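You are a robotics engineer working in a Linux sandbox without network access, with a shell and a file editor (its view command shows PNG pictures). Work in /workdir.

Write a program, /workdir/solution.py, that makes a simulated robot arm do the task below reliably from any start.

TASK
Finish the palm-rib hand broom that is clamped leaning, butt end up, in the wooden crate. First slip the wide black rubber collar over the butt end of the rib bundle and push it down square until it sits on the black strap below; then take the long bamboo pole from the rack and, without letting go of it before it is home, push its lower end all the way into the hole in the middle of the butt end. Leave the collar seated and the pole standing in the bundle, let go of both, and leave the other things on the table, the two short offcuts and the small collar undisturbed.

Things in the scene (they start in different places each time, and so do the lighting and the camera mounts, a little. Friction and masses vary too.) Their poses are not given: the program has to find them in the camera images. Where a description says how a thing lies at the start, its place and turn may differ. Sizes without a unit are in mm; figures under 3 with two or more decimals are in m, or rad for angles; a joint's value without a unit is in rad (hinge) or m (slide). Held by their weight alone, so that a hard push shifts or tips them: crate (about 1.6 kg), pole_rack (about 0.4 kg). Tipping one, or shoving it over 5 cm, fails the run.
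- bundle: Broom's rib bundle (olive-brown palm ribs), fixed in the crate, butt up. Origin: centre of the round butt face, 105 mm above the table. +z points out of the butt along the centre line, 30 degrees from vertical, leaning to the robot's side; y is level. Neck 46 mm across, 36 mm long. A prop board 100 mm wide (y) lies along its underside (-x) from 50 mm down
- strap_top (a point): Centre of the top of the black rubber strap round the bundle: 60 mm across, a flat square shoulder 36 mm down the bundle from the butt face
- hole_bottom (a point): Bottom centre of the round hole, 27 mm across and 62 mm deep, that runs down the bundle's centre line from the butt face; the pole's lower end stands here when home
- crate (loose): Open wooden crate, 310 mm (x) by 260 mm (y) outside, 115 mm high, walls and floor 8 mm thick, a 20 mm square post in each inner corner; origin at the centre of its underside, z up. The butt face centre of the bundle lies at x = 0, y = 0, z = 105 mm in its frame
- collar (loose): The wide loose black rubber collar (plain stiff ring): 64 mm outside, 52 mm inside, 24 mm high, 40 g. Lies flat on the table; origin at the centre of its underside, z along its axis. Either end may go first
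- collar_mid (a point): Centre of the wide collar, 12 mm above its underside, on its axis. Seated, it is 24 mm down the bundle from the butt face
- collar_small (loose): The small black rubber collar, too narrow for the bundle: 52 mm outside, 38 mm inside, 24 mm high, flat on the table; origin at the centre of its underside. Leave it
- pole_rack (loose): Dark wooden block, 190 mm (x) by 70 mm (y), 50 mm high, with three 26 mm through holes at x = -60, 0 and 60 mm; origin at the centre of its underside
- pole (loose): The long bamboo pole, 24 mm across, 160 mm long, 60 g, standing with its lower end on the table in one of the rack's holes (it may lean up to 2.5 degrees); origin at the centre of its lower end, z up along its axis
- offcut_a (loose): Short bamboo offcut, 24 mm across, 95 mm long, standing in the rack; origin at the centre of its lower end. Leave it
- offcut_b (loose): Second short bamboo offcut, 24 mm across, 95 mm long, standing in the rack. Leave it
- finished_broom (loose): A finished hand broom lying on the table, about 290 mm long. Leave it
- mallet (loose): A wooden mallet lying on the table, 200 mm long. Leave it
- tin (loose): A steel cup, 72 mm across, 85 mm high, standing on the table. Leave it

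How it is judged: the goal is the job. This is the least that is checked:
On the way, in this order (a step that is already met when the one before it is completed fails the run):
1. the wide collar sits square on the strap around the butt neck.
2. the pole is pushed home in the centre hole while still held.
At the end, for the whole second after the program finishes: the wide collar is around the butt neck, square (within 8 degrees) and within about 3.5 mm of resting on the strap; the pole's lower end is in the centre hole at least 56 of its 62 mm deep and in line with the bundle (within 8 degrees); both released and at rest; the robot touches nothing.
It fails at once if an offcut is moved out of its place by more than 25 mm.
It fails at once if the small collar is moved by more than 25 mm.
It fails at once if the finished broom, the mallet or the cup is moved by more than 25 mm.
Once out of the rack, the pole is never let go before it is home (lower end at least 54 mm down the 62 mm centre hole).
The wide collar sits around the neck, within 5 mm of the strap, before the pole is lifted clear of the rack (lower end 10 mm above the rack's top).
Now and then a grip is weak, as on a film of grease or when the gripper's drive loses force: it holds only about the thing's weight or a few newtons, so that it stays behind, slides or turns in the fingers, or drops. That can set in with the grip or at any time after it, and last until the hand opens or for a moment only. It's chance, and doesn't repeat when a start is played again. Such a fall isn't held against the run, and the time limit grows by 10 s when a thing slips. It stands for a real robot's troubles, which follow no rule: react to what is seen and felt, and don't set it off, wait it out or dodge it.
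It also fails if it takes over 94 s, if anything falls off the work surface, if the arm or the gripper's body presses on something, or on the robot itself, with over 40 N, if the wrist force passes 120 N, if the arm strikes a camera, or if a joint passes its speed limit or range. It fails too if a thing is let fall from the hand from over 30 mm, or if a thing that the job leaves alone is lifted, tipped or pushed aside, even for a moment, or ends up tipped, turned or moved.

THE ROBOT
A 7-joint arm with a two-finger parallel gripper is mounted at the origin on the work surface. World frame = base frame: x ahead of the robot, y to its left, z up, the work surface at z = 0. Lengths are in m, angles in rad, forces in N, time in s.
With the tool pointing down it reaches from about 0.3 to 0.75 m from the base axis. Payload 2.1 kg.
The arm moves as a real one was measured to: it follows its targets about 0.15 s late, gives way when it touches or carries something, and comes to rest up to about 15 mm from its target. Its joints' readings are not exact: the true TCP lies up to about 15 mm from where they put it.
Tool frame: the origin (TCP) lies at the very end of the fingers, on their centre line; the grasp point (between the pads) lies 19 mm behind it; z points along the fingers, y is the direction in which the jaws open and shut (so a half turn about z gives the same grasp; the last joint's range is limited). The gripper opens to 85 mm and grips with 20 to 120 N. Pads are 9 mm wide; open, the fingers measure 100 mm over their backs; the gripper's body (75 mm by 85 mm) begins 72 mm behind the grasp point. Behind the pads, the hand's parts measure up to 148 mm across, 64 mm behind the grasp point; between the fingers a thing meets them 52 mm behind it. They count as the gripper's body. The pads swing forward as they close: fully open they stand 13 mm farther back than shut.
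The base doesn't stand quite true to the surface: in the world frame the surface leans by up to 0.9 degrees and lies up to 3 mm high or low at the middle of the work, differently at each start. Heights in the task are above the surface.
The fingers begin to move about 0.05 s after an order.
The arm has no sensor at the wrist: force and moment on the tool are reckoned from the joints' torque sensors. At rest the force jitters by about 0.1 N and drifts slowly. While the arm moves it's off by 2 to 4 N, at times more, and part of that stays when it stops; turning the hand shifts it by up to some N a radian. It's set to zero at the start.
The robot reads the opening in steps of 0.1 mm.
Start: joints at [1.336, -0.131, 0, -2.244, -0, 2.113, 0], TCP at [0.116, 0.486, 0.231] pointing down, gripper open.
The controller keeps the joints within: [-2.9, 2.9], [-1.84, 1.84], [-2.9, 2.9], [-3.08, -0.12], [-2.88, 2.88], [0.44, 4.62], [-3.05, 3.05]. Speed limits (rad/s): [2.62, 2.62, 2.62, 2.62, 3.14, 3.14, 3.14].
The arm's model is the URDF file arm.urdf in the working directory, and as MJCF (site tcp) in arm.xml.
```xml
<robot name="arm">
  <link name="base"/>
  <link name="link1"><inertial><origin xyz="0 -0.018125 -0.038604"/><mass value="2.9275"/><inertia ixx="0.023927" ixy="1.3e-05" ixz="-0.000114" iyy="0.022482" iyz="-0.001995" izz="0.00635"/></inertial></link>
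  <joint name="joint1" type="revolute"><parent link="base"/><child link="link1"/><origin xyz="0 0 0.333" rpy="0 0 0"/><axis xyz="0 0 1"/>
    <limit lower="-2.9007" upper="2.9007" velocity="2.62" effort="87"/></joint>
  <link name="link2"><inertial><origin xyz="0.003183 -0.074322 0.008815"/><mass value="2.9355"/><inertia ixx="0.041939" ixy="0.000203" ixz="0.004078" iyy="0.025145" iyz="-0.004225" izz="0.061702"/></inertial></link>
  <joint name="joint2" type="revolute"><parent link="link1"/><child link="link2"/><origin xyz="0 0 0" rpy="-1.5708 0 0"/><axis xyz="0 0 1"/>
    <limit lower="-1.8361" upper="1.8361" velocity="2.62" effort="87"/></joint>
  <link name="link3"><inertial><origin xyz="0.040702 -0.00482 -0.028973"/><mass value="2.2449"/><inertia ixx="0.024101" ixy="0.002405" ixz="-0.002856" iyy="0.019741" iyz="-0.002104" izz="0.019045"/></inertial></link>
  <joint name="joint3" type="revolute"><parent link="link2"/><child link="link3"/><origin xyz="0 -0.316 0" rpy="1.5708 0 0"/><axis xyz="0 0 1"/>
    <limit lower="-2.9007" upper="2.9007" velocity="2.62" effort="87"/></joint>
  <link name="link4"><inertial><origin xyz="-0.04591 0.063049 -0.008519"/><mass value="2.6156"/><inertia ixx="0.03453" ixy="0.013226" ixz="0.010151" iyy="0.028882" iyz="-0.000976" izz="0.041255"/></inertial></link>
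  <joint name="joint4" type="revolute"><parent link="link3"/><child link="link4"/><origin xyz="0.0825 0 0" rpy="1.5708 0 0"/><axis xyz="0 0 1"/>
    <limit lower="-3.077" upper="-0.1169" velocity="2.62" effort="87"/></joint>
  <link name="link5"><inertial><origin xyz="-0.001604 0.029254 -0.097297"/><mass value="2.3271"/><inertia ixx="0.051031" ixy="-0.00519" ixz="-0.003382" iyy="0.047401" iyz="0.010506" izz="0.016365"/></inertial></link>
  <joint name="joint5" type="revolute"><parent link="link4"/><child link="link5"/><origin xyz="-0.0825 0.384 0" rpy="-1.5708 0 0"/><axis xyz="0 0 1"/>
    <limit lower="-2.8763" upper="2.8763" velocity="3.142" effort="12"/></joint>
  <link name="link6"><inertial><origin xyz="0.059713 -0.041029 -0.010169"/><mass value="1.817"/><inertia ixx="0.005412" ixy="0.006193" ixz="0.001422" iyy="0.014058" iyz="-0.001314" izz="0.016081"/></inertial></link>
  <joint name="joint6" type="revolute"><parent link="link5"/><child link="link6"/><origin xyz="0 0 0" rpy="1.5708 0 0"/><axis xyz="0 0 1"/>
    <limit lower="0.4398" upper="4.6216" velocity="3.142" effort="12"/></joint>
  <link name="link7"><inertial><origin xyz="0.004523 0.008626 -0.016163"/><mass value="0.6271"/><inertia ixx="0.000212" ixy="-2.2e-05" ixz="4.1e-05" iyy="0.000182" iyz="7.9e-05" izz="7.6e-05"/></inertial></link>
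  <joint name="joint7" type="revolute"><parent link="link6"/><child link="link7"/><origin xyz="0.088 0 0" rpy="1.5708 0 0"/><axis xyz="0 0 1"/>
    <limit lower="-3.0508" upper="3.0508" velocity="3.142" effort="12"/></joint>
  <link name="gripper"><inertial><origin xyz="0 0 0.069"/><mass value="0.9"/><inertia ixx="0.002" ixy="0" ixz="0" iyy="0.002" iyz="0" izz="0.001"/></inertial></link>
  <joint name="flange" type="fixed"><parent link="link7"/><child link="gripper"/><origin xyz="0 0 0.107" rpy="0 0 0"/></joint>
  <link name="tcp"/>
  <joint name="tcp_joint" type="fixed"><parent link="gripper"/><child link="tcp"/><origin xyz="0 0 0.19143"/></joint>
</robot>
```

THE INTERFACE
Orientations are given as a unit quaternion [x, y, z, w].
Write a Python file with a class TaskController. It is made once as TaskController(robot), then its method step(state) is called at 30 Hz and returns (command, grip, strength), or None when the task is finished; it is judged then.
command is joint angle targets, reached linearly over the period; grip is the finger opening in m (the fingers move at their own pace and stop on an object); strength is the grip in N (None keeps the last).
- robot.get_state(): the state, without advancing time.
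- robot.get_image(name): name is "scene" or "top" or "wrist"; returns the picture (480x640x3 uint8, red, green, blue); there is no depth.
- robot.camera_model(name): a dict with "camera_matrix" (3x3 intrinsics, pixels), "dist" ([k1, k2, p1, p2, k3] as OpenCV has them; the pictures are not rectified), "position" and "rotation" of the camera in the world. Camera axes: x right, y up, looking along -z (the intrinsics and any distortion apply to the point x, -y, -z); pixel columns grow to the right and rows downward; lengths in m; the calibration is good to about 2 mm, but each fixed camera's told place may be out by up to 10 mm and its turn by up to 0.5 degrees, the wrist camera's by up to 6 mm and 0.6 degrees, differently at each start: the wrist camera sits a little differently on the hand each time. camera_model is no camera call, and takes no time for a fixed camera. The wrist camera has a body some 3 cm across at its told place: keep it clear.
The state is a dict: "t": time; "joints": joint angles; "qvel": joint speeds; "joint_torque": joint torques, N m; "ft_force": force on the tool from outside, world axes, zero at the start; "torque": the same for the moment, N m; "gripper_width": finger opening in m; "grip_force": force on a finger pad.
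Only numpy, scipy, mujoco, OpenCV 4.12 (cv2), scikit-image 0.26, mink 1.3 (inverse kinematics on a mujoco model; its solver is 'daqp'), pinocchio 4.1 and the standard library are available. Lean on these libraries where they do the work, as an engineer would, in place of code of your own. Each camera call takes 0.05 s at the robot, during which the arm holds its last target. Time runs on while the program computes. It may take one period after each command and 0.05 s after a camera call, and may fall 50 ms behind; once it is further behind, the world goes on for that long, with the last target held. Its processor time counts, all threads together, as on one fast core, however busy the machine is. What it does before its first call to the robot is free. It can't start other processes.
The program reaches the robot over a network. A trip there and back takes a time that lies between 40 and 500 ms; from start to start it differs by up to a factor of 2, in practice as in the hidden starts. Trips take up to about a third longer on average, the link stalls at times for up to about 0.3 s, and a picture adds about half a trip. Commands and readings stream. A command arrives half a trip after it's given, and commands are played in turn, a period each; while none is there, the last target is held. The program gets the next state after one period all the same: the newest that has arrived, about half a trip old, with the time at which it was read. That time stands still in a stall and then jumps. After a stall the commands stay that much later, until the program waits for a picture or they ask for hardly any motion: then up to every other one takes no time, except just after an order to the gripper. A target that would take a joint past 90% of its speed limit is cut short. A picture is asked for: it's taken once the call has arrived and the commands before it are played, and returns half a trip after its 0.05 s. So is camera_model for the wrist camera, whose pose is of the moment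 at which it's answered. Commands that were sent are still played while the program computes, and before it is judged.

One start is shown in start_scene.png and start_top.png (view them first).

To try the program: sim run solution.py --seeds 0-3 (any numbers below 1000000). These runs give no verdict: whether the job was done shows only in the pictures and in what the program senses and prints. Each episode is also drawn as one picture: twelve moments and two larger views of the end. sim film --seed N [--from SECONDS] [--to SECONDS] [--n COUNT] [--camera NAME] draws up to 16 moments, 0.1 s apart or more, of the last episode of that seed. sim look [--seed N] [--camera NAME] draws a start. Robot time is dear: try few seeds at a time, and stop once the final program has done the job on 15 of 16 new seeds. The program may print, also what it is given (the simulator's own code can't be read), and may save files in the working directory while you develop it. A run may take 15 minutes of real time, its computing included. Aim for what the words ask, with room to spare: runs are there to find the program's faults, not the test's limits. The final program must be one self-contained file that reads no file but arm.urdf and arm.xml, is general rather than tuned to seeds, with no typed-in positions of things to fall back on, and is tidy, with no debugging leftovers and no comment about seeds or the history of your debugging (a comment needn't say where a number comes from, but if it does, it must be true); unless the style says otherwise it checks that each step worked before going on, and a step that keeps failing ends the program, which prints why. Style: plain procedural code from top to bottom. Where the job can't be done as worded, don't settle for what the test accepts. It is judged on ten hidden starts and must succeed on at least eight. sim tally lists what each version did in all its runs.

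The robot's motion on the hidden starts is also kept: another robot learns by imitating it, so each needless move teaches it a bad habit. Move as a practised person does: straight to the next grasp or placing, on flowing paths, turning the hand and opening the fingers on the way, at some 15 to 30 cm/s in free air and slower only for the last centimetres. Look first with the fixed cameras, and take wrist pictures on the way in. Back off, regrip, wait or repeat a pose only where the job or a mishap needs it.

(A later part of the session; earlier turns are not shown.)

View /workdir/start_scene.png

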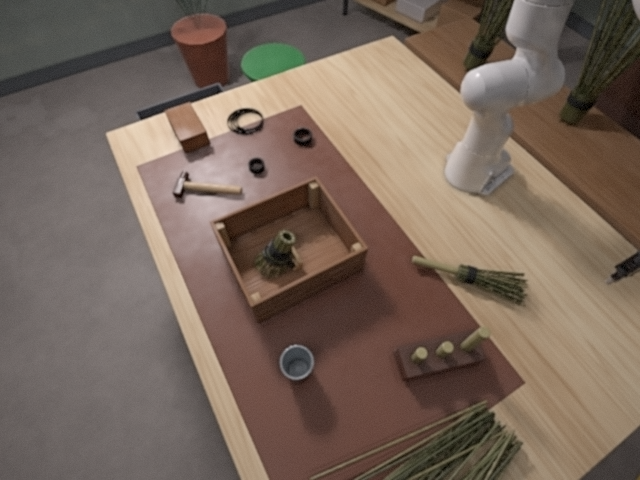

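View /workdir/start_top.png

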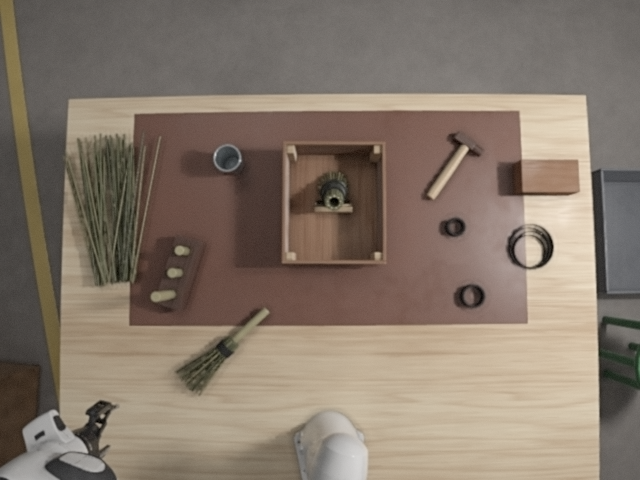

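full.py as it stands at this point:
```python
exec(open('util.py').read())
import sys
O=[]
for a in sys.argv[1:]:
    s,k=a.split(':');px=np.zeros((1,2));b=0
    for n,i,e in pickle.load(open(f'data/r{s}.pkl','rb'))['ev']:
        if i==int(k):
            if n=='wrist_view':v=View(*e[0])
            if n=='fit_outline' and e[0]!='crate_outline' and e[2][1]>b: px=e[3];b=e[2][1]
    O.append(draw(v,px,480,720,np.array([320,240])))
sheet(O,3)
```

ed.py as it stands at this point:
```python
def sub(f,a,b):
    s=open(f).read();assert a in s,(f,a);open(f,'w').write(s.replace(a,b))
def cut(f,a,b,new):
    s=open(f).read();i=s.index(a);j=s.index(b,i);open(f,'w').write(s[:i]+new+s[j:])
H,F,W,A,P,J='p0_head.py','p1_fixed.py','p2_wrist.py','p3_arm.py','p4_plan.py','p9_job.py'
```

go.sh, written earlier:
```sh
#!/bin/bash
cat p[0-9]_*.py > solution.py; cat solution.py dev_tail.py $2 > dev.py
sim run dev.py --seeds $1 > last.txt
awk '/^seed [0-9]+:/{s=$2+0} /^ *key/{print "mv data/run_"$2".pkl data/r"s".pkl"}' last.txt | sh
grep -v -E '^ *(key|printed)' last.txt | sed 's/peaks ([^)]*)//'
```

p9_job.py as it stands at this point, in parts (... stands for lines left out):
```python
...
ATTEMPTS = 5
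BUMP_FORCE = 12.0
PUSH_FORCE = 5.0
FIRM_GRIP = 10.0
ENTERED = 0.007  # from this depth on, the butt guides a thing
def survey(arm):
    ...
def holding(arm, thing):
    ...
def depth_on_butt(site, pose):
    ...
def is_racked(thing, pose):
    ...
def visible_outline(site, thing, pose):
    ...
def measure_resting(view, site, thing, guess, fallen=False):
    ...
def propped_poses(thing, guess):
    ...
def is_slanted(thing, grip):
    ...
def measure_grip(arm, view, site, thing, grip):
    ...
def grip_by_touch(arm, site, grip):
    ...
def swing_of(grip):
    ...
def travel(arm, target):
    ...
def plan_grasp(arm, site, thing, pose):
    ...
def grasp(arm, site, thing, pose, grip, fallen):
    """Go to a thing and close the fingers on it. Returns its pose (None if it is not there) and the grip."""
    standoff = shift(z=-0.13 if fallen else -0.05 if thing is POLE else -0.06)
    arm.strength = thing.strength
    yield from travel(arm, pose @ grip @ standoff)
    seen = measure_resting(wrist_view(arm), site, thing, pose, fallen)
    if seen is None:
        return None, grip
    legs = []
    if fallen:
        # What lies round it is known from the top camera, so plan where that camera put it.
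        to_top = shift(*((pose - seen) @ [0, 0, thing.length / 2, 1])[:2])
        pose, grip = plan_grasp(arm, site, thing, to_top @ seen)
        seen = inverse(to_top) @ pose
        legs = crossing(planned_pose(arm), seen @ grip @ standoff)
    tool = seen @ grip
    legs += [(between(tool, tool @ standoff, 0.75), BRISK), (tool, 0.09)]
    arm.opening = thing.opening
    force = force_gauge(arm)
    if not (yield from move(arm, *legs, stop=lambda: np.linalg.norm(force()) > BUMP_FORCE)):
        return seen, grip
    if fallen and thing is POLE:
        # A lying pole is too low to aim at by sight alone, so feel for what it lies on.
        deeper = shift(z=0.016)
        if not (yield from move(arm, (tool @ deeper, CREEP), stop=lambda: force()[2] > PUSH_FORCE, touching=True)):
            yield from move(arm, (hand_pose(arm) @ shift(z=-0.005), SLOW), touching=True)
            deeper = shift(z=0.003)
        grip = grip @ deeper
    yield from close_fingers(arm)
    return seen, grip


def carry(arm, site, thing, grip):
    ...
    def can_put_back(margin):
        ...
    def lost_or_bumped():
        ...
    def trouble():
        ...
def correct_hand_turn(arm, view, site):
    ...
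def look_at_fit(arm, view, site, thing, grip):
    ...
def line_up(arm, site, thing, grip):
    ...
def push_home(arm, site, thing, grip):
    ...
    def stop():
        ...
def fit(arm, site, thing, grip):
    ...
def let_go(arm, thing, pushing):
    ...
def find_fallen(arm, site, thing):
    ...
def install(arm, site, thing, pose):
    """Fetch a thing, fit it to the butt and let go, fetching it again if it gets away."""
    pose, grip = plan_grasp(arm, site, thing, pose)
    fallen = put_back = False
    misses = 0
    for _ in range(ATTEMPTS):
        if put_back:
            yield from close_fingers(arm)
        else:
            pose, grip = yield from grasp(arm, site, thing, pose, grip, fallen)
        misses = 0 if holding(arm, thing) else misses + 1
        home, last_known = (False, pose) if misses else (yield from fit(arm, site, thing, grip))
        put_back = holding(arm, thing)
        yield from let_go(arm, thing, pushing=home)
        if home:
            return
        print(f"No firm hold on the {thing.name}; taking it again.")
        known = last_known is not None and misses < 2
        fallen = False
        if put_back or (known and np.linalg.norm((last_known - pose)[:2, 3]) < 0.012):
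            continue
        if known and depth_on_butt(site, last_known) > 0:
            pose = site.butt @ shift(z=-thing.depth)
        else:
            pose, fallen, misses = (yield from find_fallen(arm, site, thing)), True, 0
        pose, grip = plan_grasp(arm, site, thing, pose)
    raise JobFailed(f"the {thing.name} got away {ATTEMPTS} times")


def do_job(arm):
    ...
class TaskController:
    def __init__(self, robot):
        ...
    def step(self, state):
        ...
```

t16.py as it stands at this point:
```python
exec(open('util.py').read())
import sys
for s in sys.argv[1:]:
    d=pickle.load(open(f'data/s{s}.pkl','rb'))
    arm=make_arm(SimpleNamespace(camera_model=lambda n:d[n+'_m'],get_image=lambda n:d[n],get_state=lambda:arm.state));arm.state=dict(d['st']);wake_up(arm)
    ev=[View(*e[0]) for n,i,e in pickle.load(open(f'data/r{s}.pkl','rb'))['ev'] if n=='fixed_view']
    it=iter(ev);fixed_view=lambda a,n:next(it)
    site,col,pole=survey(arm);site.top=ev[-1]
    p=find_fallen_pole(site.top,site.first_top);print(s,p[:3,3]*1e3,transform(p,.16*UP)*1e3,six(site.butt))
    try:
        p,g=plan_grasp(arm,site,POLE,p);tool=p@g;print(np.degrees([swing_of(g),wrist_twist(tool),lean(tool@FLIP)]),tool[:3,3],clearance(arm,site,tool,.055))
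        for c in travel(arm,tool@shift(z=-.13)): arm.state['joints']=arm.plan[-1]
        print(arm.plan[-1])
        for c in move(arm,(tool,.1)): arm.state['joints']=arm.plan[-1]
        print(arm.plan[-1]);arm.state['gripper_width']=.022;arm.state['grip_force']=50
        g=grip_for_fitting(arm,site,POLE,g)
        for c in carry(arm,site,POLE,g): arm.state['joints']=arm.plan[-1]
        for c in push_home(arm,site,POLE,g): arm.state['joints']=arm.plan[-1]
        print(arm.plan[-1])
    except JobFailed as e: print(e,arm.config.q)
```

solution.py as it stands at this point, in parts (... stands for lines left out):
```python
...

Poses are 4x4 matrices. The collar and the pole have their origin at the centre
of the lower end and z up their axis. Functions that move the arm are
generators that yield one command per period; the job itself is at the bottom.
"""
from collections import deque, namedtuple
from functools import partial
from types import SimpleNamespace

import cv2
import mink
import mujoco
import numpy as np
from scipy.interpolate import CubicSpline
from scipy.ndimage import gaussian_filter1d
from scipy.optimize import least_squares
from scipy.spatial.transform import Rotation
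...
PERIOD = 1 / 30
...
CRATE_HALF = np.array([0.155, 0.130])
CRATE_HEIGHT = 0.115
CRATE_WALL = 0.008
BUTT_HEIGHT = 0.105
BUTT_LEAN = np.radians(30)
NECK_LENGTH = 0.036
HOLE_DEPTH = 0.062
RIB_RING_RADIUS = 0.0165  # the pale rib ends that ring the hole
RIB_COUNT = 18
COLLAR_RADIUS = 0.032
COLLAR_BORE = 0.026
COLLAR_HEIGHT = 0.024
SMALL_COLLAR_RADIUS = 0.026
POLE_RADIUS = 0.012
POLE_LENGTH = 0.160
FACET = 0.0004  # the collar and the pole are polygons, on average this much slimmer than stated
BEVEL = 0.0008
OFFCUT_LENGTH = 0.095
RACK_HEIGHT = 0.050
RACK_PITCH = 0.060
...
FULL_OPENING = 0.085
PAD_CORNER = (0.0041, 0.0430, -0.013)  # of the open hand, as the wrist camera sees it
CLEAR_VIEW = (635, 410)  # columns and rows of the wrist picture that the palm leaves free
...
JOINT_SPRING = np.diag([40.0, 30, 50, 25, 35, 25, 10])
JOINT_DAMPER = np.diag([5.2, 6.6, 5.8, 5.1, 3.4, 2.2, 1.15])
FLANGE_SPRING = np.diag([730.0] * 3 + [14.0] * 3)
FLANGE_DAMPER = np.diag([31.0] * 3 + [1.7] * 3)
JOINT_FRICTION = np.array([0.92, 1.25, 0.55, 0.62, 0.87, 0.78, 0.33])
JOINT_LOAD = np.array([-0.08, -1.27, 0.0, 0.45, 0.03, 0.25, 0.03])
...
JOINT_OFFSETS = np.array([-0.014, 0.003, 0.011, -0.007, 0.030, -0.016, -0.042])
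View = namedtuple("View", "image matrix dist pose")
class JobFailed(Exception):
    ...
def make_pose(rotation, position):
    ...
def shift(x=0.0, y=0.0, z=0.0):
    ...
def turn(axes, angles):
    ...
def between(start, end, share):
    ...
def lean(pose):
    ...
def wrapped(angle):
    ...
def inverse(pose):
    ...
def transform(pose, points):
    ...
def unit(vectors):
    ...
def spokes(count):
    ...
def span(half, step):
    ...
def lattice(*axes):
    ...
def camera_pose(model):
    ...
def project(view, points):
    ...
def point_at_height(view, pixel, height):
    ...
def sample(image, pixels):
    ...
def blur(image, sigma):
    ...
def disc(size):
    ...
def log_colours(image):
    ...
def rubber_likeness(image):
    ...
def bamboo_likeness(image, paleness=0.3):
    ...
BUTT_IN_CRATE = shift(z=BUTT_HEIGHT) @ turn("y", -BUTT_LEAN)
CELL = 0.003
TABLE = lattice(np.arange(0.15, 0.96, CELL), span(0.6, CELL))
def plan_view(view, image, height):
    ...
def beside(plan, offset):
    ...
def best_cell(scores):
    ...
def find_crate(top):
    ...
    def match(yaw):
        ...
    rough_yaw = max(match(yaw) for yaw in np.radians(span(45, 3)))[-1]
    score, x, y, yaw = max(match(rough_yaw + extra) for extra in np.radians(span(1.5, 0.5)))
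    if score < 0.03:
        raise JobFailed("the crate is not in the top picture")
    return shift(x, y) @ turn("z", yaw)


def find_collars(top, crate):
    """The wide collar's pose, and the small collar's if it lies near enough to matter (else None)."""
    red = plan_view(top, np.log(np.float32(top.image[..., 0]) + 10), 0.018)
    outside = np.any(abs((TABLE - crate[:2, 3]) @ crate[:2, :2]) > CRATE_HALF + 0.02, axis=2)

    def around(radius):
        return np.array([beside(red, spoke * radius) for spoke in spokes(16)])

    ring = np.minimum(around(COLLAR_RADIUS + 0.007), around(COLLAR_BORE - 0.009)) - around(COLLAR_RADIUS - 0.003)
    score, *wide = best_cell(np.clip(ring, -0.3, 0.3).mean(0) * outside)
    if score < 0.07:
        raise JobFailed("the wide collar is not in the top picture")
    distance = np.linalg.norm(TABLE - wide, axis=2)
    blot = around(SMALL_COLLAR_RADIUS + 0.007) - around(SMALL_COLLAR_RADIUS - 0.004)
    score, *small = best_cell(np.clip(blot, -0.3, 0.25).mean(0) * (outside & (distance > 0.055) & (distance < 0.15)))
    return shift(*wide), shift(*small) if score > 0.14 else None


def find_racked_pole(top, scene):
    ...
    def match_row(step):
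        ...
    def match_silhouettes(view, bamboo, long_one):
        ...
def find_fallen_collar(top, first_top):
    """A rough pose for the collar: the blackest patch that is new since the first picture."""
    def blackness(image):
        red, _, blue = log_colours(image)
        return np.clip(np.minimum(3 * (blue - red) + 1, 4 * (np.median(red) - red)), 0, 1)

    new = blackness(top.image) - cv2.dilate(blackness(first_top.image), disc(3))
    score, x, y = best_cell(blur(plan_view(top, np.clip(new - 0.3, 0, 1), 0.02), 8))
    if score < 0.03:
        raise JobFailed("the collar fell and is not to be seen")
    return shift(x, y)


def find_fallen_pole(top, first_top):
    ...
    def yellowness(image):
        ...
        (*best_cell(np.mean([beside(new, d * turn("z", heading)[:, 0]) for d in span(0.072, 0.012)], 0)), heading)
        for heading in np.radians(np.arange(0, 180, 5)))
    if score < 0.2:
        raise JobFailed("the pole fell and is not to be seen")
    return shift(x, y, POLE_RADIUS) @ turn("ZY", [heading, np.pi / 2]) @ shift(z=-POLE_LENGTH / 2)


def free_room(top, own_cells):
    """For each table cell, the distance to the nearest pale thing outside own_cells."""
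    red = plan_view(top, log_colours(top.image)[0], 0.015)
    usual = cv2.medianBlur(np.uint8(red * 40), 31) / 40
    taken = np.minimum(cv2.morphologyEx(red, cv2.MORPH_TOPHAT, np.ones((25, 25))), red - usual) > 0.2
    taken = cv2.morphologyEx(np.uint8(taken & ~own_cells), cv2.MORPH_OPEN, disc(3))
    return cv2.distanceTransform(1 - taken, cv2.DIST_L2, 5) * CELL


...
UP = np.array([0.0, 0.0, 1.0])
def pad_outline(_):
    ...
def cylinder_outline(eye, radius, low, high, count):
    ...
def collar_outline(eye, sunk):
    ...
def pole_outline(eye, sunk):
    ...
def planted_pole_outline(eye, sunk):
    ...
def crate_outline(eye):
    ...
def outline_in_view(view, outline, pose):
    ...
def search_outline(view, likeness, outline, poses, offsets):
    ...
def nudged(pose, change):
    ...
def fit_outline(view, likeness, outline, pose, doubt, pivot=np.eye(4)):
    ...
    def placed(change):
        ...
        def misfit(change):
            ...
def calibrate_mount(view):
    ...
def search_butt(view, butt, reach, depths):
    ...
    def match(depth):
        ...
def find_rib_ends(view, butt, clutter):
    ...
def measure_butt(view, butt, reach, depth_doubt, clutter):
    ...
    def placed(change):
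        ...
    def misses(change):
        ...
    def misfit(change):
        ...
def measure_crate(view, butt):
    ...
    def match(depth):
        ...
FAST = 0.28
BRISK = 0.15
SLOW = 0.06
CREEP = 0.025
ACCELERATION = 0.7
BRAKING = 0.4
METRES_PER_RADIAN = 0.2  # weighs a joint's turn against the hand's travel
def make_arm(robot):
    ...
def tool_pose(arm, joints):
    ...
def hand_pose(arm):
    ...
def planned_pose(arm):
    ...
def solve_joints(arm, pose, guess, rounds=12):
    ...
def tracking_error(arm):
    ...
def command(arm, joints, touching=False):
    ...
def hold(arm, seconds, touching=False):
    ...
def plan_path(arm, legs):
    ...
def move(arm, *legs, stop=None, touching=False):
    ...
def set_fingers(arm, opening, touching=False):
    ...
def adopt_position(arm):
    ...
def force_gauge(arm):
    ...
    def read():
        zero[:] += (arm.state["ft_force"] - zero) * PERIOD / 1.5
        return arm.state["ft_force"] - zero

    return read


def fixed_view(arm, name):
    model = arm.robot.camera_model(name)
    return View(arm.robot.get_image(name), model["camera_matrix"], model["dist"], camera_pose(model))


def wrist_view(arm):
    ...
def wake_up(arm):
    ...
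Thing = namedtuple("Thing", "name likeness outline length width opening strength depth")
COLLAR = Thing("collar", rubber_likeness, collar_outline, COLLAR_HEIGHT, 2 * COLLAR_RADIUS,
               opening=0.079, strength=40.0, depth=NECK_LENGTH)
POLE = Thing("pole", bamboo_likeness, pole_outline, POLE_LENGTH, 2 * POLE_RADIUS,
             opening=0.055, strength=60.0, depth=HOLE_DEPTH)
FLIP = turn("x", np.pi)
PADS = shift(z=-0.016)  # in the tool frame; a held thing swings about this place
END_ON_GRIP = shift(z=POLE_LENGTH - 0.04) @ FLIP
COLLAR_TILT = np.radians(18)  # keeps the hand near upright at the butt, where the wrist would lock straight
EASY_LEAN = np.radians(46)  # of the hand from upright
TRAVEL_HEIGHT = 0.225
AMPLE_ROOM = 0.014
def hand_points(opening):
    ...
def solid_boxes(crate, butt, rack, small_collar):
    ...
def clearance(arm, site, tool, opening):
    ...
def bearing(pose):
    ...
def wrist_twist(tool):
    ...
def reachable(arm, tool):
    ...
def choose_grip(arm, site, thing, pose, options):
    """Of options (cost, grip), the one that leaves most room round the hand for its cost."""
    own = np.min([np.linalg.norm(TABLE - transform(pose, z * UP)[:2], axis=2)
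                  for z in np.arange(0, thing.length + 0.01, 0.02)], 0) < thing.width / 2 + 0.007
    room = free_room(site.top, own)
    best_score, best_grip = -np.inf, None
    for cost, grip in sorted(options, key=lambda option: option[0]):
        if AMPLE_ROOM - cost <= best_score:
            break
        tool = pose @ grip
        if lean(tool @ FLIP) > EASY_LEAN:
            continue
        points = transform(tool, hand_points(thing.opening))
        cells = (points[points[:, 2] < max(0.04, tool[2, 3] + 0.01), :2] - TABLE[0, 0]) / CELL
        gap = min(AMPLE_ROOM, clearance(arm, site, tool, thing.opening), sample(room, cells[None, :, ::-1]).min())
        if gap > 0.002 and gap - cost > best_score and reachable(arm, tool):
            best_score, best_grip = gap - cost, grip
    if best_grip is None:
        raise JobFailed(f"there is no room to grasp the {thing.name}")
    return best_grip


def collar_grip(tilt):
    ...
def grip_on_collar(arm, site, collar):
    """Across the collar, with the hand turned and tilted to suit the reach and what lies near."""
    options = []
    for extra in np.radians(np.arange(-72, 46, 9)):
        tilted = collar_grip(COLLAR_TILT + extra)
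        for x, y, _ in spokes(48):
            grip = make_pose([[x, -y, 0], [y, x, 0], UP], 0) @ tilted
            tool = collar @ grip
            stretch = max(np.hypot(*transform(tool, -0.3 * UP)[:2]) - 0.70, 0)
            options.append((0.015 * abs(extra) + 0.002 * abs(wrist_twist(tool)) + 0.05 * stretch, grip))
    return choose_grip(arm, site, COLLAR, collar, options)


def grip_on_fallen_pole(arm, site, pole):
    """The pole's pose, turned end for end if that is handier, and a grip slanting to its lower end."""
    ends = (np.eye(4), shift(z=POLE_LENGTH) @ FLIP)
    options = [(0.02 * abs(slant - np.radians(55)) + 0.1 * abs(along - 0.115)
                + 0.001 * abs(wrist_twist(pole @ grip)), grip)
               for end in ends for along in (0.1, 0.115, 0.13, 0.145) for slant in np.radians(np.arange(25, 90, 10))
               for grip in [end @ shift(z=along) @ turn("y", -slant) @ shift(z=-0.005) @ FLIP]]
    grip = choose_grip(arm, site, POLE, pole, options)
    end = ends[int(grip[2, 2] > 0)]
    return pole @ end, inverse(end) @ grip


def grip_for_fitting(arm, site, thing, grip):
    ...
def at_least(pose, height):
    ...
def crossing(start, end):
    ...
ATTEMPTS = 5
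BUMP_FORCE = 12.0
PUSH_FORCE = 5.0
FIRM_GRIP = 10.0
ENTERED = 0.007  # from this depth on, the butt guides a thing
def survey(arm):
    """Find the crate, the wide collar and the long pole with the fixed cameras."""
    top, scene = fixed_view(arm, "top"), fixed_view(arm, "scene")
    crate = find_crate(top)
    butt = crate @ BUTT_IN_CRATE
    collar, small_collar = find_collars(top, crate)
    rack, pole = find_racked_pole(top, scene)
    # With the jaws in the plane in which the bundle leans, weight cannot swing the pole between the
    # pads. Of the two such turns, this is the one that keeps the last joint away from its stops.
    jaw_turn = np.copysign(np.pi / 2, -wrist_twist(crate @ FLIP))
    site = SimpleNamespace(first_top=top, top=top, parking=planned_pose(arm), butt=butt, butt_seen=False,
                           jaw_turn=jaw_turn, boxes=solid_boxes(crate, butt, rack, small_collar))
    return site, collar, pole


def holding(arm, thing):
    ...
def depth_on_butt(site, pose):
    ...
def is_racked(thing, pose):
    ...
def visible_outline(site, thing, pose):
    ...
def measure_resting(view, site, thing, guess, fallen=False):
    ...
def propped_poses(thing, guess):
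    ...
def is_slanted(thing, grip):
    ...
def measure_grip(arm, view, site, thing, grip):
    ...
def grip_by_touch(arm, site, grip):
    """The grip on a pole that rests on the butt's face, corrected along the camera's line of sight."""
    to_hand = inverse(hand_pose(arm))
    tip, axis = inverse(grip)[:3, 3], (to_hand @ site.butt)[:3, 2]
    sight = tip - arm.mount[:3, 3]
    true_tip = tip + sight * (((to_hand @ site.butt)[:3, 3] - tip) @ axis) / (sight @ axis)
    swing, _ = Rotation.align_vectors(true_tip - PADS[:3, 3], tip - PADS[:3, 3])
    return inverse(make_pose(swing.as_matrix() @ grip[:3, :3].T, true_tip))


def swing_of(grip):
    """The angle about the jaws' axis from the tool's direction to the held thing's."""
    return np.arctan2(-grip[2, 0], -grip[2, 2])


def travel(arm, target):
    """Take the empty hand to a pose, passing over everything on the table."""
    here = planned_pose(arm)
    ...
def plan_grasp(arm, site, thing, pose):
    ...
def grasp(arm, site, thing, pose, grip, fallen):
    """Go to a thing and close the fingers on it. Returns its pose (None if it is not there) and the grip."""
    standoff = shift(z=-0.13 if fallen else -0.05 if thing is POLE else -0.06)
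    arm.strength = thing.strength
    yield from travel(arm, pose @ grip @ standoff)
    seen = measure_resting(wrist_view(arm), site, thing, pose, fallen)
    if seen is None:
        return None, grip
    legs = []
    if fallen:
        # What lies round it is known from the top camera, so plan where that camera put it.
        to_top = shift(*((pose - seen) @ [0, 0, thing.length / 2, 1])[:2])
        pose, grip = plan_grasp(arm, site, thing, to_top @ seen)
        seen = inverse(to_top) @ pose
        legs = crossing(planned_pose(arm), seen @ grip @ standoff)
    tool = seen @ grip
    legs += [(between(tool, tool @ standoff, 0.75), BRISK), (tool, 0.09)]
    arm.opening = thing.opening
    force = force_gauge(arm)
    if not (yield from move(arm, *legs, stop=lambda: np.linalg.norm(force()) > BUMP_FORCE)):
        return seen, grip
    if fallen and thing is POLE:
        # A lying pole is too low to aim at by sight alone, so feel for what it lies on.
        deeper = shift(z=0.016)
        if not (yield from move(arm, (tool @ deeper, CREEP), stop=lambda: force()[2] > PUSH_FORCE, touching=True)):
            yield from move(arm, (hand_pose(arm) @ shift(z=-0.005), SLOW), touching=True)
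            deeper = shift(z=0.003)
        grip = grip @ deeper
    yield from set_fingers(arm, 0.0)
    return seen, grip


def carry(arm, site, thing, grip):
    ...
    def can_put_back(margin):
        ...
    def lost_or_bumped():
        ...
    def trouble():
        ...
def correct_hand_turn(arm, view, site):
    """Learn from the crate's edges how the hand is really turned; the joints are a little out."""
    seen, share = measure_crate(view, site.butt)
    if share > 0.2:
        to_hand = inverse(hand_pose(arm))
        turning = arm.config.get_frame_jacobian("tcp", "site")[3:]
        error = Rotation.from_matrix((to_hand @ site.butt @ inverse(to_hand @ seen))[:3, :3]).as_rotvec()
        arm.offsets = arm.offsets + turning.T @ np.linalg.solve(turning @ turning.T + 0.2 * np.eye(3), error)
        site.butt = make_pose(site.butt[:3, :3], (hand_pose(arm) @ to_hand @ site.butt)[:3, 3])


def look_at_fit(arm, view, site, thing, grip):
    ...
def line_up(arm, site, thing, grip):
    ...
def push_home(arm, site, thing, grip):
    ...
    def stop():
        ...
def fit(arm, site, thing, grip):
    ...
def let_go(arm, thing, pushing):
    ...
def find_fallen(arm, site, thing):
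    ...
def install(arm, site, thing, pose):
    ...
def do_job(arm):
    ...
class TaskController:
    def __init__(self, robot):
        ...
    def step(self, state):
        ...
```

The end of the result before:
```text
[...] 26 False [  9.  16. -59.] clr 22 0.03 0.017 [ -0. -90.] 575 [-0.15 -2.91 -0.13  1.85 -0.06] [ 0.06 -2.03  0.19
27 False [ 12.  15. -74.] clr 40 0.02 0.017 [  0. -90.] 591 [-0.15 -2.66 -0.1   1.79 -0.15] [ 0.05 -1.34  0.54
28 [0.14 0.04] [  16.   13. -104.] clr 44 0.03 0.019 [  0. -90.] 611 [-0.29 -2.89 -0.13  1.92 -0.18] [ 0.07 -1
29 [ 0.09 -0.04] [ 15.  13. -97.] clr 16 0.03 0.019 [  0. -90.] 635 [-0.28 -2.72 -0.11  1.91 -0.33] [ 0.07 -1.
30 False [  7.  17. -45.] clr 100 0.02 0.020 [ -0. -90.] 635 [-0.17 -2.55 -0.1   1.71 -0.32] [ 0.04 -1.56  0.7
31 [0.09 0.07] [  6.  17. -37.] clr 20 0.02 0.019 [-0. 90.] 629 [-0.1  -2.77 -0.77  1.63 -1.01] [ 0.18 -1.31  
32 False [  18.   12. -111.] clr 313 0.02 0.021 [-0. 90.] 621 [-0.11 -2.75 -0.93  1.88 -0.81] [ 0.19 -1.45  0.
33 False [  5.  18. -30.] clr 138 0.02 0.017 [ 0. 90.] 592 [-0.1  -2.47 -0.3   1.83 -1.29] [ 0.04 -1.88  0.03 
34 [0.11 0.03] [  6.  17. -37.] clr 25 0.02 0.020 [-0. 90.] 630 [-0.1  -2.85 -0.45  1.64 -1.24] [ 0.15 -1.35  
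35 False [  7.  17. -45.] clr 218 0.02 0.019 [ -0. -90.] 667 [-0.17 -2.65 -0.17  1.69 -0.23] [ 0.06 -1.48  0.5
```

```bash
cd /workdir && ./go.sh 10 f2.py && ./go.sh 11 f4.py && ./go.sh 7 f3.py; python3 show.py 0 10 11 7 | grep -v -E 'crate' | cut -c1-120
```

```text
seed 10: ran (57.44 s, 1.18 s of it while the program computed)
  : {'wrist_N': 12.4, 'joint_speed': 0.44}
    No firm hold on the pole; taking it again.
    No firm hold on the pole; taking it again.
    The pole is 67 mm short; backing off to line up again.
    The pole is 17 mm short; backing off to line up again.
    The pole is 16 mm short; backing off to line up again.
    The pole is 14 mm short; backing off to line up again.
    The pole is 17 mm short; backing off to line up again.
    Stopped: the pole does not go home.
seed 10 drawn, picture: /workdir/pics/film_46_10.png
1 run
seed 11: ran (42.21 s, 0.95 s of it while the program computed)
  : {'wrist_N': 11.07, 'joint_speed': 0.47}
    No firm hold on the pole; taking it again.
    No firm hold on the pole; taking it again.
    Stopped: the pole could not be lined up with the butt.
seed 11 drawn, picture: /workdir/pics/film_47_11.png
1 run
seed 7: ran (15.29 s, 0.39 s of it while the program computed)
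  : {'wrist_N': 7.79, 'joint_speed': 0.5}
    No firm hold on the collar; taking it again.
    Stopped: the collar fell and is not to be seen.
seed 7 drawn, picture: /workdir/pics/film_48_7.png
1 run
seed 10
 pic 132 t=5.95 err [-0.07 -2.33  1.16] F [-0.34  0.51 -0.12] w 0.0850 0
    collar_outline at [ 641.16 -238.65   -4.1 ] inhand [-2.19  9.76 63.53] [-17.67  -0.19] 0.75
 pic 261 t=10.54 err [-1.    1.54 -0.36] F [ 0.72  1.93 -0.91] w 0.0622 43
    collar_outline at [580.    51.6  129.53] inhand [ 3.28  0.14 -0.3 ] [-18.2    0.13] 0.77
    butt [ 0.3  -1.05 -1.46] thing on butt [-7.83 -1.55 34.14 -0.01 -0.38  0.17]
 pic 321 t=13.13 err [-2.64 -0.8  -8.78] F [-6.22  2.03  9.48] w 0.0622 44
    collar_outline at [625.98  45.32  79.45] inhand [ 3.22  0.28 -0.36] [-18.21   0.12] 0.83
    butt [-0.46 -0.24  1.4 ] thing on butt [  0.54   1.1  -36.14   0.18  -0.01  -0.02]
 pic 410 t=16.38 err [ 0.65 -0.12  0.07] F [ 0.05 -0.4  -0.06] w 0.0790 0
    pole_outline at [547.24 354.54   8.76] inhand [ -8.7    5.91 161.18] [0.93 0.06] 0.97
 pic 751 t=28.71 err [ 0.42 -1.06 -0.81] F [ 0.55 -1.08 -0.15] w 0.0550 0
    pole_outline at [713.28 230.21  20.61] inhand [-108.13    1.02  145.43] [55.35 -1.1 ] 1.00
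 pic 923 t=34.83 err [-1.8  -1.15  0.36] F [-0.24 -1.44 -0.21] w 0.0204 59
    pole_outline at [597.71  46.06 126.91] inhand [-92.02  -0.45   3.9 ] [55.34  0.3 ] 0.38
    butt [-0.04  2.38  0.91] thing on butt [-0.03 -4.49 18.1  -0.65 -0.24  0.12]
 pic 940 t=35.75 err [ 0.14  0.14 -0.19] F [ 0.47 -1.7   0.07] w 0.0204 59
    pole_outline at [600.98  44.77 118.1 ] inhand [-92.25  -0.52   4.12] [55.34  0.45] 0.34
    butt [-1.53 -0.15 -0.66] thing on butt [ 1.54  0.32 10.55 -0.06  0.03 -0.08]
 pic 959 t=36.62 err [ 5.17 -0.31 -1.6 ] F [-5.79 -2.79  7.11] w 0.0204 59
    pole_outline at [602.28  43.98 112.05] inhand [-91.39  -0.72   4.03] [55.34  0.58] 0.29
    butt [-0.26  0.08 -0.4 ] thing on butt [-0.01 -0.36  5.02 -0.11  0.14  0.06]
 pic 981 t=37.62 err [-1.85  0.04  0.47] F [-0.08 -1.05 -1.1 ] w 0.0204 59
    pole_outline at [588.67  48.49 109.49] inhand [-92.97  -1.7   18.45] [52.72  1.04] 0.47
    butt [-0.29 -0.13  0.01] thing on butt [-13.22   2.34   9.84   1.53   8.17   0.18]
 pic 1011 t=38.93 err [ 0.78 -0.08  1.08] F [ 0.68 -2.36 -1.33] w 0.0204 59
    pole_outline at [596.99  45.41 114.52] inhand [-93.15  -1.69  18.46] [52.72  1.06] 0.42
    butt [ 0.87  0.17 -0.06] thing on butt [-2.47  0.09 10.1  -0.01  0.25 -0.02]
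 pic 1060 t=40.84 err [ 7.27 -0.13 -7.21] F [-3.74 -2.42 11.37] w 0.0204 60
    planted_pole_outline at [629.47  39.69  70.42] inhand [-93.17  -1.77  18.5 ] [52.72  1.13] 0.14
 pic 1106 t=42.62 err [-0.04 -0.65 -0.22] F [-0.19 -1.28 -0.34] w 0.0204 59
    pole_outline at [601.36  43.02 119.94] inhand [-92.82  -1.74  18.23] [52.72  1.13] 0.43
    butt [ 0.03 -0.27  0.99] thing on butt [ 4.25 -1.41 11.47 -0.04 -0.44 -0.05]
 pic 1121 t=43.47 err [ 0.58  0.47 -0.89] F [ 0.31 -2.6  -0.63] w 0.0204 59
    pole_outline at [600.19  42.89 118.27] inhand [-93.05  -1.72  18.26] [52.72  1.15] 0.42
    butt [-0.11  0.03 -0.09] thing on butt [ 1.05  0.12 10.79 -0.1  -0.12 -0.14]
 pic 1170 t=45.34 err [ 6.14 -0.03 -5.95] F [-1.8  -2.74 10.53] w 0.0204 60
    planted_pole_outline at [629.81  37.65  70.33] inhand [-93.04  -1.95  18.29] [52.72  1.29] 0.12
 pic 1216 t=47.10 err [-0.98 -0.58  0.77] F [ 0.39 -1.45 -1.61] w 0.0204 59
    pole_outline at [601.22  41.36 119.3 ] inhand [-92.78  -1.84  18.11] [52.72  1.21] 0.39
    butt [-0.61  0.01  0.56] thing on butt [ 3.24 -1.26 10.5   0.01 -0.13 -0.05]
 pic 1230 t=47.89 err [-0.16  0.29  0.13] F [-0.98 -1.85  1.13] w 0.0204 59
    pole_outline at [599.26  43.8  117.16] inhand [-92.92  -1.79  18.07] [52.72  1.21] 0.46
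    butt [ 0.32 -0.02  0.29] thing on butt [-0.27  0.38  9.38  0.04  0.05 -0.05]
 pic 1282 t=49.97 err [ 7.61  0.03 -6.92] F [-2.07 -1.37 10.02] w 0.0204 60
    planted_pole_outline at [630.99  37.64  69.01] inhand [-92.81  -2.03  18.09] [52.72  1.29] 0.17
    butt [-0.38  0.2  -0.27] thing on butt [  3.99  -1.5  -48.19  -0.28  -0.36  -0.07]
 pic 1330 t=52.00 err [-0.24 -0.07  0.18] F [ 0.31 -1.85  0.09] w 0.0204 59
    pole_outline at [601.45  41.92 121.12] inhand [-92.72  -1.79  17.97] [52.72  1.21] 0.41
    butt [ 0.36 -0.14  1.26] thing on butt [ 3.84 -1.23 10.61 -0.24 -0.49 -0.05]
 pic 1344 t=52.77 err [ 0.84 -0.05 -0.45] F [-0.   -2.43 -0.04] w 0.0204 59
    pole_outline at [598.14  43.5  119.  ] inhand [-93.08  -1.71  18.07] [52.72  1.12] 0.41
    butt [-0.72 -0.14 -1.06] thing on butt [ 0.88 -0.03 11.66 -0.02 -0.05 -0.03]
 pic 1393 t=54.63 err [ 6.16  0.05 -5.89] F [-3.11 -3.12 10.43] w 0.0204 60
    planted_pole_outline at [627.86  38.44  71.19] inhand [-93.07  -1.9   18.11] [52.72  1.24] 0.10
seed 11
 pic 125 t=5.77 err [-0.54  0.9  -1.3 ] F [0.68 0.48 1.61] w 0.0850 0
    collar_outline at [ 495.23 -202.6    -3.63] inhand [15.3  -7.86 60.09] [-17.69   0.07] 0.82
 pic 237 t=9.74 err [-1.36  0.96 -0.62] F [-2.55  2.53  1.12] w 0.0615 17
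    collar_outline at [600.24 -34.48 125.1 ] inhand [-0.57  0.04  3.42] [-13.16   0.06] 0.95
    butt [  7.58   1.23 -10.94] thing on butt [-20.56  -4.61  41.65   0.08   4.98  -0.06]
 pic 303 t=12.30 err [-0.01 -0.1  -5.75] F [-7.94  2.35  8.61] w 0.0605 42
    collar_outline at [653.83 -46.58  69.55] inhand [-2.86  0.18 -1.43] [-13.15   0.04] 0.80
    butt [ 0.31 -1.21  3.21] thing on butt [ -0.27   1.22 -36.37  -0.07  -0.05   0.03]
 pic 385 t=15.37 err [0.03 0.34 0.3 ] F [ 0.33 -0.6   1.7 ] w 0.0790 0
    pole_outline at [580.69 187.56  -0.55] inhand [ -1.67  10.95 170.26] [-1.43  0.51] 0.97
 pic 776 t=29.32 err [-0.83 -0.75 -0.98] F [-0.14 -0.11  2.09] w 0.0550 0
    pole_outline at [ 620.48 -154.16   18.82] inhand [-150.63    4.75  158.18] [54.74 -0.59] 1.01
 pic 952 t=35.69 err [-2.2  -1.54  1.24] F [ 2.31  0.2  -2.3 ] w 0.0204 59
    pole_outline at [625.62 -43.36 118.6 ] inhand [-119.23    1.37   11.03] [55.34 -0.27] 0.34
    butt NONE
 pic 975 t=36.73 err [-0.2  -0.38  0.62] F [ 3.07 -1.16 -2.44] w 0.0204 59
    pole_outline at [631.39 -43.57 139.13] inhand [-123.45    1.42   12.36] [55.34 -0.27] 0.47
    butt [-0.76  5.84  1.18] thing on butt [15.69 -5.76 34.02  0.03  0.12 -0.02]
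 pic 999 t=37.88 err [-0.04  0.2  -0.07] F [ 2.61 -1.07 -1.36] w 0.0204 59
    pole_outline at [627.2  -40.88 113.35] inhand [-118.76    1.29   11.23] [55.34 -0.25] 0.34
    butt NONE
 pic 1023 t=38.93 err [-0.71  0.83  0.5 ] F [ 2.97 -0.77 -1.14] w 0.0204 59
    pole_outline at [608.67 -50.4  126.12] inhand [-123.55    1.4    12.72] [55.34 -0.27] 0.53
    butt NONE
 pic 1047 t=40.05 err [-0.1  -0.73  0.43] F [ 1.91 -0.9  -2.31] w 0.0204 59
    pole_outline at [628.16 -41.84 142.91] inhand [-123.56    1.37   12.79] [55.34 -0.28] 0.47
    butt NONE
seed 7
 pic 134 t=5.69 err [-1.12  1.16 -1.68] F [-2.51 -1.95 -0.32] w 0.0850 0
    collar_outline at [ 586.42 -253.76   -1.99] inhand [13.7  -1.61 59.44] [-17.7    0.11] 0.73
```

```bash
cd /workdir && python3 full.py 10:1011 10:1060 11:952 11:975 11:1047 && python3 - <<'EOF'
exec(open('util.py').read())
m=cv2.imread('m.png')
ev=[View(*e[0]) for n,i,e in pickle.load(open('data/r7.pkl','rb'))['ev'] if n=='fixed_view']
m[720:,1440:]=draw(ev[-1],np.zeros((1,2)),200,720,np.array([330,210]))
cv2.imwrite('m.png',cv2.resize(m,None,fx=.7,fy=.7,interpolation=cv2.INTER_AREA))
EOF
```

View /workdir/m.png

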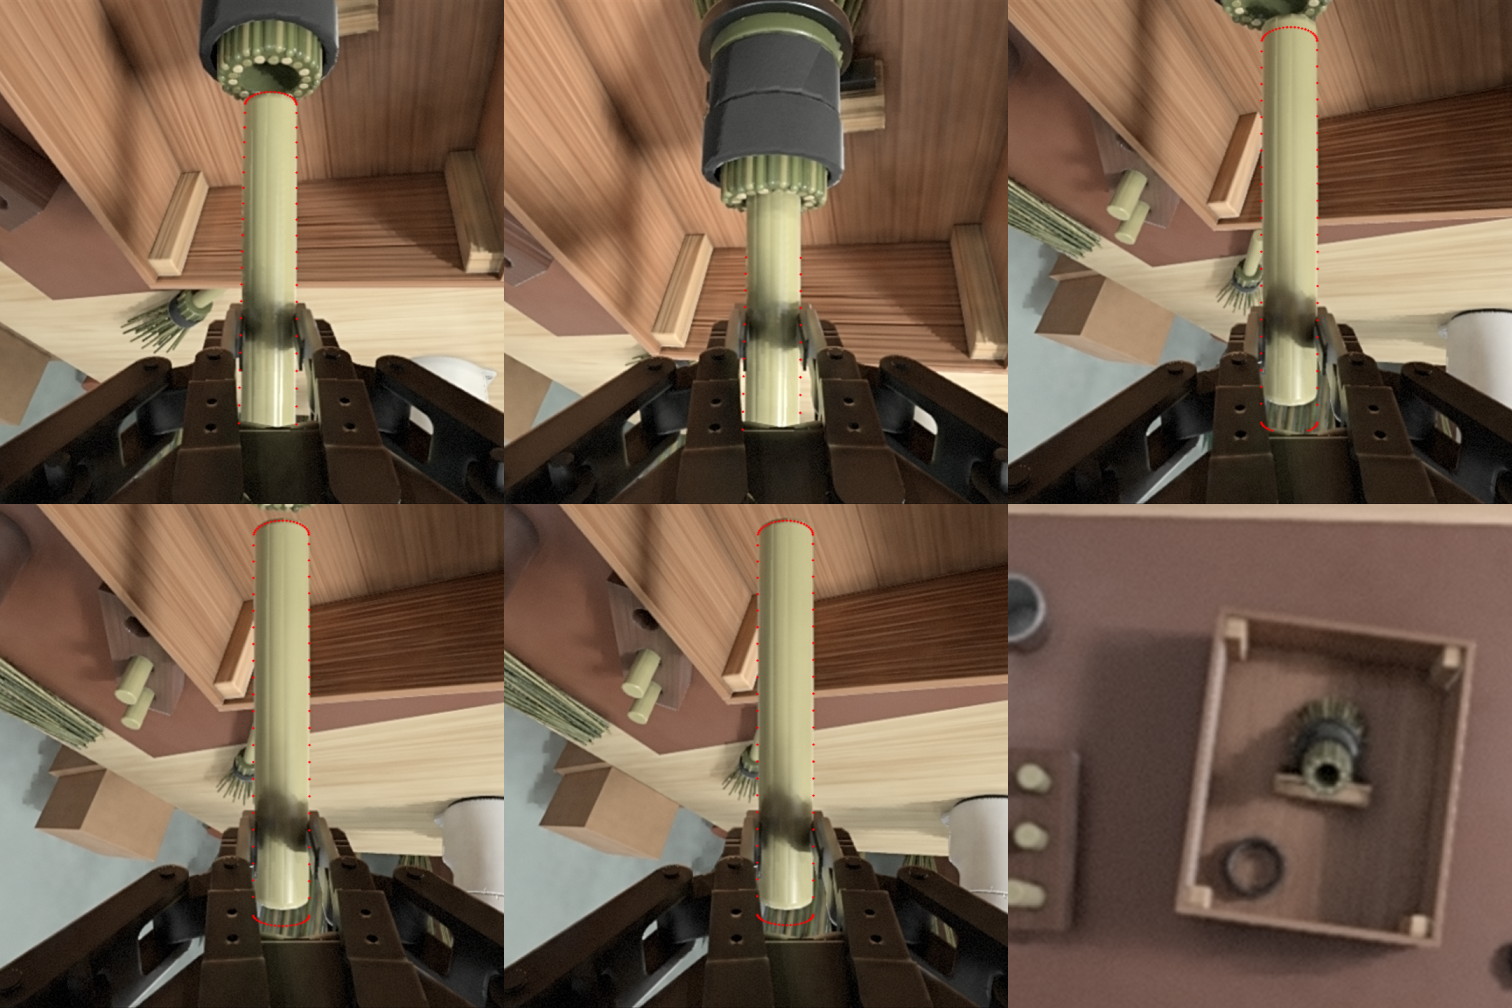

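```bash
cd /workdir && cat > e6.py <<'EOF'
from ed import *
cut(J,'        # A lying pole is too low','    yield from close_fingers(arm)\n    return seen, grip','''        # A lying pole is too low to aim at by sight alone, so the fingers go on down to what it lies on.
        if not (yield from move(arm, (tool @ shift(z=0.015), CREEP), stop=lambda: force()[2] > PUSH_FORCE,
                                touching=True)):
            yield from move(arm, (hand_pose(arm) @ shift(z=-0.004), SLOW), touching=True)
        grip = grip @ shift(z=0.008)
''')
cut(J,'    to_hand = inverse(hand_pose(arm))\n    tip, axis','\n\ndef swing_of','''    butt, tip = inverse(hand_pose(arm)) @ site.butt, inverse(grip)[:3, 3]
    sight = tip - arm.mount[:3, 3]
    return grip @ shift(*sight * ((tip - butt[:3, 3]) @ butt[:3, 2]) / (sight @ butt[:3, 2]))
''')
cut(P,'    options = [(0.02 * abs(slant','    grip = choose_grip(arm, site, POLE','''    options = []
    for end, along, slant, roll in product(ends, (0.09, 0.1, 0.115, 0.13), np.radians(np.arange(25, 90, 10)),
                                           np.radians([0, -12, 12])):
        grip = end @ shift(z=along) @ turn("ZY", [roll, -slant]) @ shift(z=-0.005) @ FLIP
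        cost = 0.02 * abs(slant - np.radians(55)) + 0.1 * abs(along - 0.115) + 0.05 * abs(roll)
        if along * np.sin(slant) < 0.107:  # any farther out, the butt would not show in the wrist picture
            options.append((cost + 0.001 * abs(wrist_twist(pole @ grip)), grip))
''')
sub(H,'from types import','from itertools import product\nfrom types import')
cut(F,'    """A rough pose for the collar: the blackest','        raise JobFailed("the collar fell','''    """A rough pose for the collar: the patch that has darkened most since the first picture."""
    darkening = cv2.erode(log_colours(first_top.image)[0], disc(3)) - log_colours(top.image)[0]
    score, x, y = best_cell(blur(plan_view(top, np.clip(darkening - np.median(darkening) - 0.1, 0, 0.4), 0.02), 8))
    if score < 0.01:
''')
EOF
python3 e6.py; python3 - <<'EOF'
exec(open('util.py').read())
_b=best_cell
def best_cell(s): r=_b(s);print('  ',np.array(r)*1e3,end='');return r
for f in sorted(glob.glob('data/r[0-9]*.pkl')):
    ev=[View(*e[0]) for n,i,e in pickle.load(open(f,'rb'))['ev'] if n=='fixed_view']
    if len(ev)>2:
        try: find_fallen_collar(ev[2],ev[0]);print(f)
        except JobFailed as e: print(f,e)
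EOF
./go.sh 10 f2.py && ./go.sh 11 f4.py && ./go.sh 7 f3.py
```

```text
   [ 94.82 549.   390.  ]data/r10.pkl
   [ 85.74 579.   204.  ]data/r11.pkl
   [229.75 504.    12.  ]data/r7.pkl
   [ 236.31  510.   -378.  ]data/r8.pkl
   [ 99.89 495.   438.  ]data/r9.pkl
seed 10: ran (39.81 s, 0.92 s of it while the program computed)
  : {'wrist_N': 12.23, 'joint_speed': 0.54}
    No firm hold on the pole; taking it again.
    Stopped: the arm cannot reach [0.611 0.006 0.164].
seed 10 drawn, picture: /workdir/pics/film_49_10.png
1 run
seed 11: ran (26.61 s, 0.78 s of it while the program computed)
  : {'wrist_N': 12.18, 'joint_speed': 0.45}
    No firm hold on the collar; taking it again.
    No firm hold on the pole; taking it again.
    Stopped: there is no room to grasp the pole.
seed 11 drawn, picture: /workdir/pics/film_50_11.png
1 run
seed 7: ran (15.53 s, 0.63 s of it while the program computed)
  : {'wrist_N': 7.79, 'joint_speed': 0.5}
    No firm hold on the collar; taking it again.
    Stopped: there is no room to grasp the collar.
seed 7 drawn, picture: /workdir/pics/film_51_7.png
1 run
```

```bash
cd /workdir && python3 show.py 0 10 | tail -12 | cut -c1-120; python3 - <<'EOF'
import pickle,numpy as np
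print(np.round(pickle.load(open('data/r10.pkl','rb'))['steps'][-1][1],2))
EOF
cat > e7.py <<'EOF'
from ed import *
sub(F,'if score < 0.01:','if score < 0.12:')
sub(F,'''    outside = np.any(abs((TABLE - crate[:2, 3]) @ crate[:2, :2]) > CRATE_HALF + 0.02, axis=2)
''','''    outside = ~crate_cells(crate)
''')
sub(F,'def find_collars(','''def crate_cells(crate):
    return np.all(abs((TABLE - crate[:2, 3]) @ crate[:2, :2]) < CRATE_HALF + 0.02, axis=2)


def find_collars(''')
sub(P,'free_room(site.top, own)','free_room(site.top, own | crate_cells(site.crate))')
sub(F,'def free_room(top, own_cells):','def free_room(top, ignored):');sub(F,'outside own_cells.','outside the ignored cells.');sub(F,'~own_cells','~ignored')
sub(J,'jaw_turn=jaw_turn, boxes','crate=crate, jaw_turn=jaw_turn, boxes')
EOF
python3 e7.py; sed -e 's/find_fallen_pole/find_fallen_collar/; s/POLE/COLLAR/g; s/=.022/=.062/; s/,.055/,.079/' t16.py > t17.py; python3 t17.py 7; python3 t16.py 10 11
```

```text
    butt [-0.48 -0.23  1.43] thing on butt [  0.54   1.15 -36.22   0.18  -0.01  -0.02]
 pic 408 t=16.23 err [ 0.59 -0.19  0.02] F [-0.91 -0.79  0.37] w 0.0790 0
    pole_outline at [547.86 354.63   9.04] inhand [ -8.47   6.58 160.94] [ 0.82 -0.05] 0.95
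 pic 708 t=27.07 err [-1.62  1.01 -0.37] F [ 0.13  0.62 -0.23] w 0.0550 0
    pole_outline at [588.24 319.77  21.25] inhand [-88.79   2.38 124.19] [57.03 -1.67] 1.00
 pic 931 t=35.01 err [-1.05 -1.91  0.71] F [-1.   -0.44  1.  ] w 0.0204 59
    pole_outline at [599.46  47.31 123.01] inhand [-99.92   1.27  -4.36] [57.07 -0.78] 0.46
    butt [1.34 1.18 0.96] thing on butt [-2.33 -1.66 13.75  0.33 -0.45  0.15]
    crate [ 0.85 -2.26 -0.01  0.77 -0.51 -1.41] 0.36
 pic 1003 t=37.77 err [ 7.77 -0.19 -1.46] F [-3.48 -0.    3.59] w 0.0204 59
    planted_pole_outline at [634.62  42.84  54.04] inhand [-99.91   1.48  -4.43] [57.07 -0.88] 0.30
    butt [-3.56 -6.42  0.79] thing on butt [  3.37   7.12 -63.03   0.64   0.51  -0.11]
[-0.32  0.97  0.1  -1.13  0.66  1.25 -2.77]
7 [504.  12.   0.] [504.  12. 160.] [594.   -69.   105.    -1.57 -29.97  -5.86]
there is no room to grasp the collar [ 1.32 -0.13  0.01 -2.25  0.03  2.1  -0.04]
10 [720.28 248.    12.  ] [581.72 328.    12.  ] [603.    51.   105.    -2.09 -29.95  -7.82]
[-85.   -52.61   5.  ] [0.67 0.28 0.01] 0.024476272166444022
[ 0.38  0.73 -0.03 -1.23  0.05  1.93  0.89]
[ 0.38  0.87 -0.   -1.33  0.05  2.17  0.89]
[-0.31  0.99  0.1  -1.09  0.63  1.26 -2.77]
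11 [ 612.36 -147.18   12.  ] [557.64   3.18  12.  ] [627.   -36.   105.    -2.75 -29.92 -10.26]
there is no room to grasp the pole [ 1.32 -0.13  0.01 -2.25  0.03  2.1  -0.04]
```

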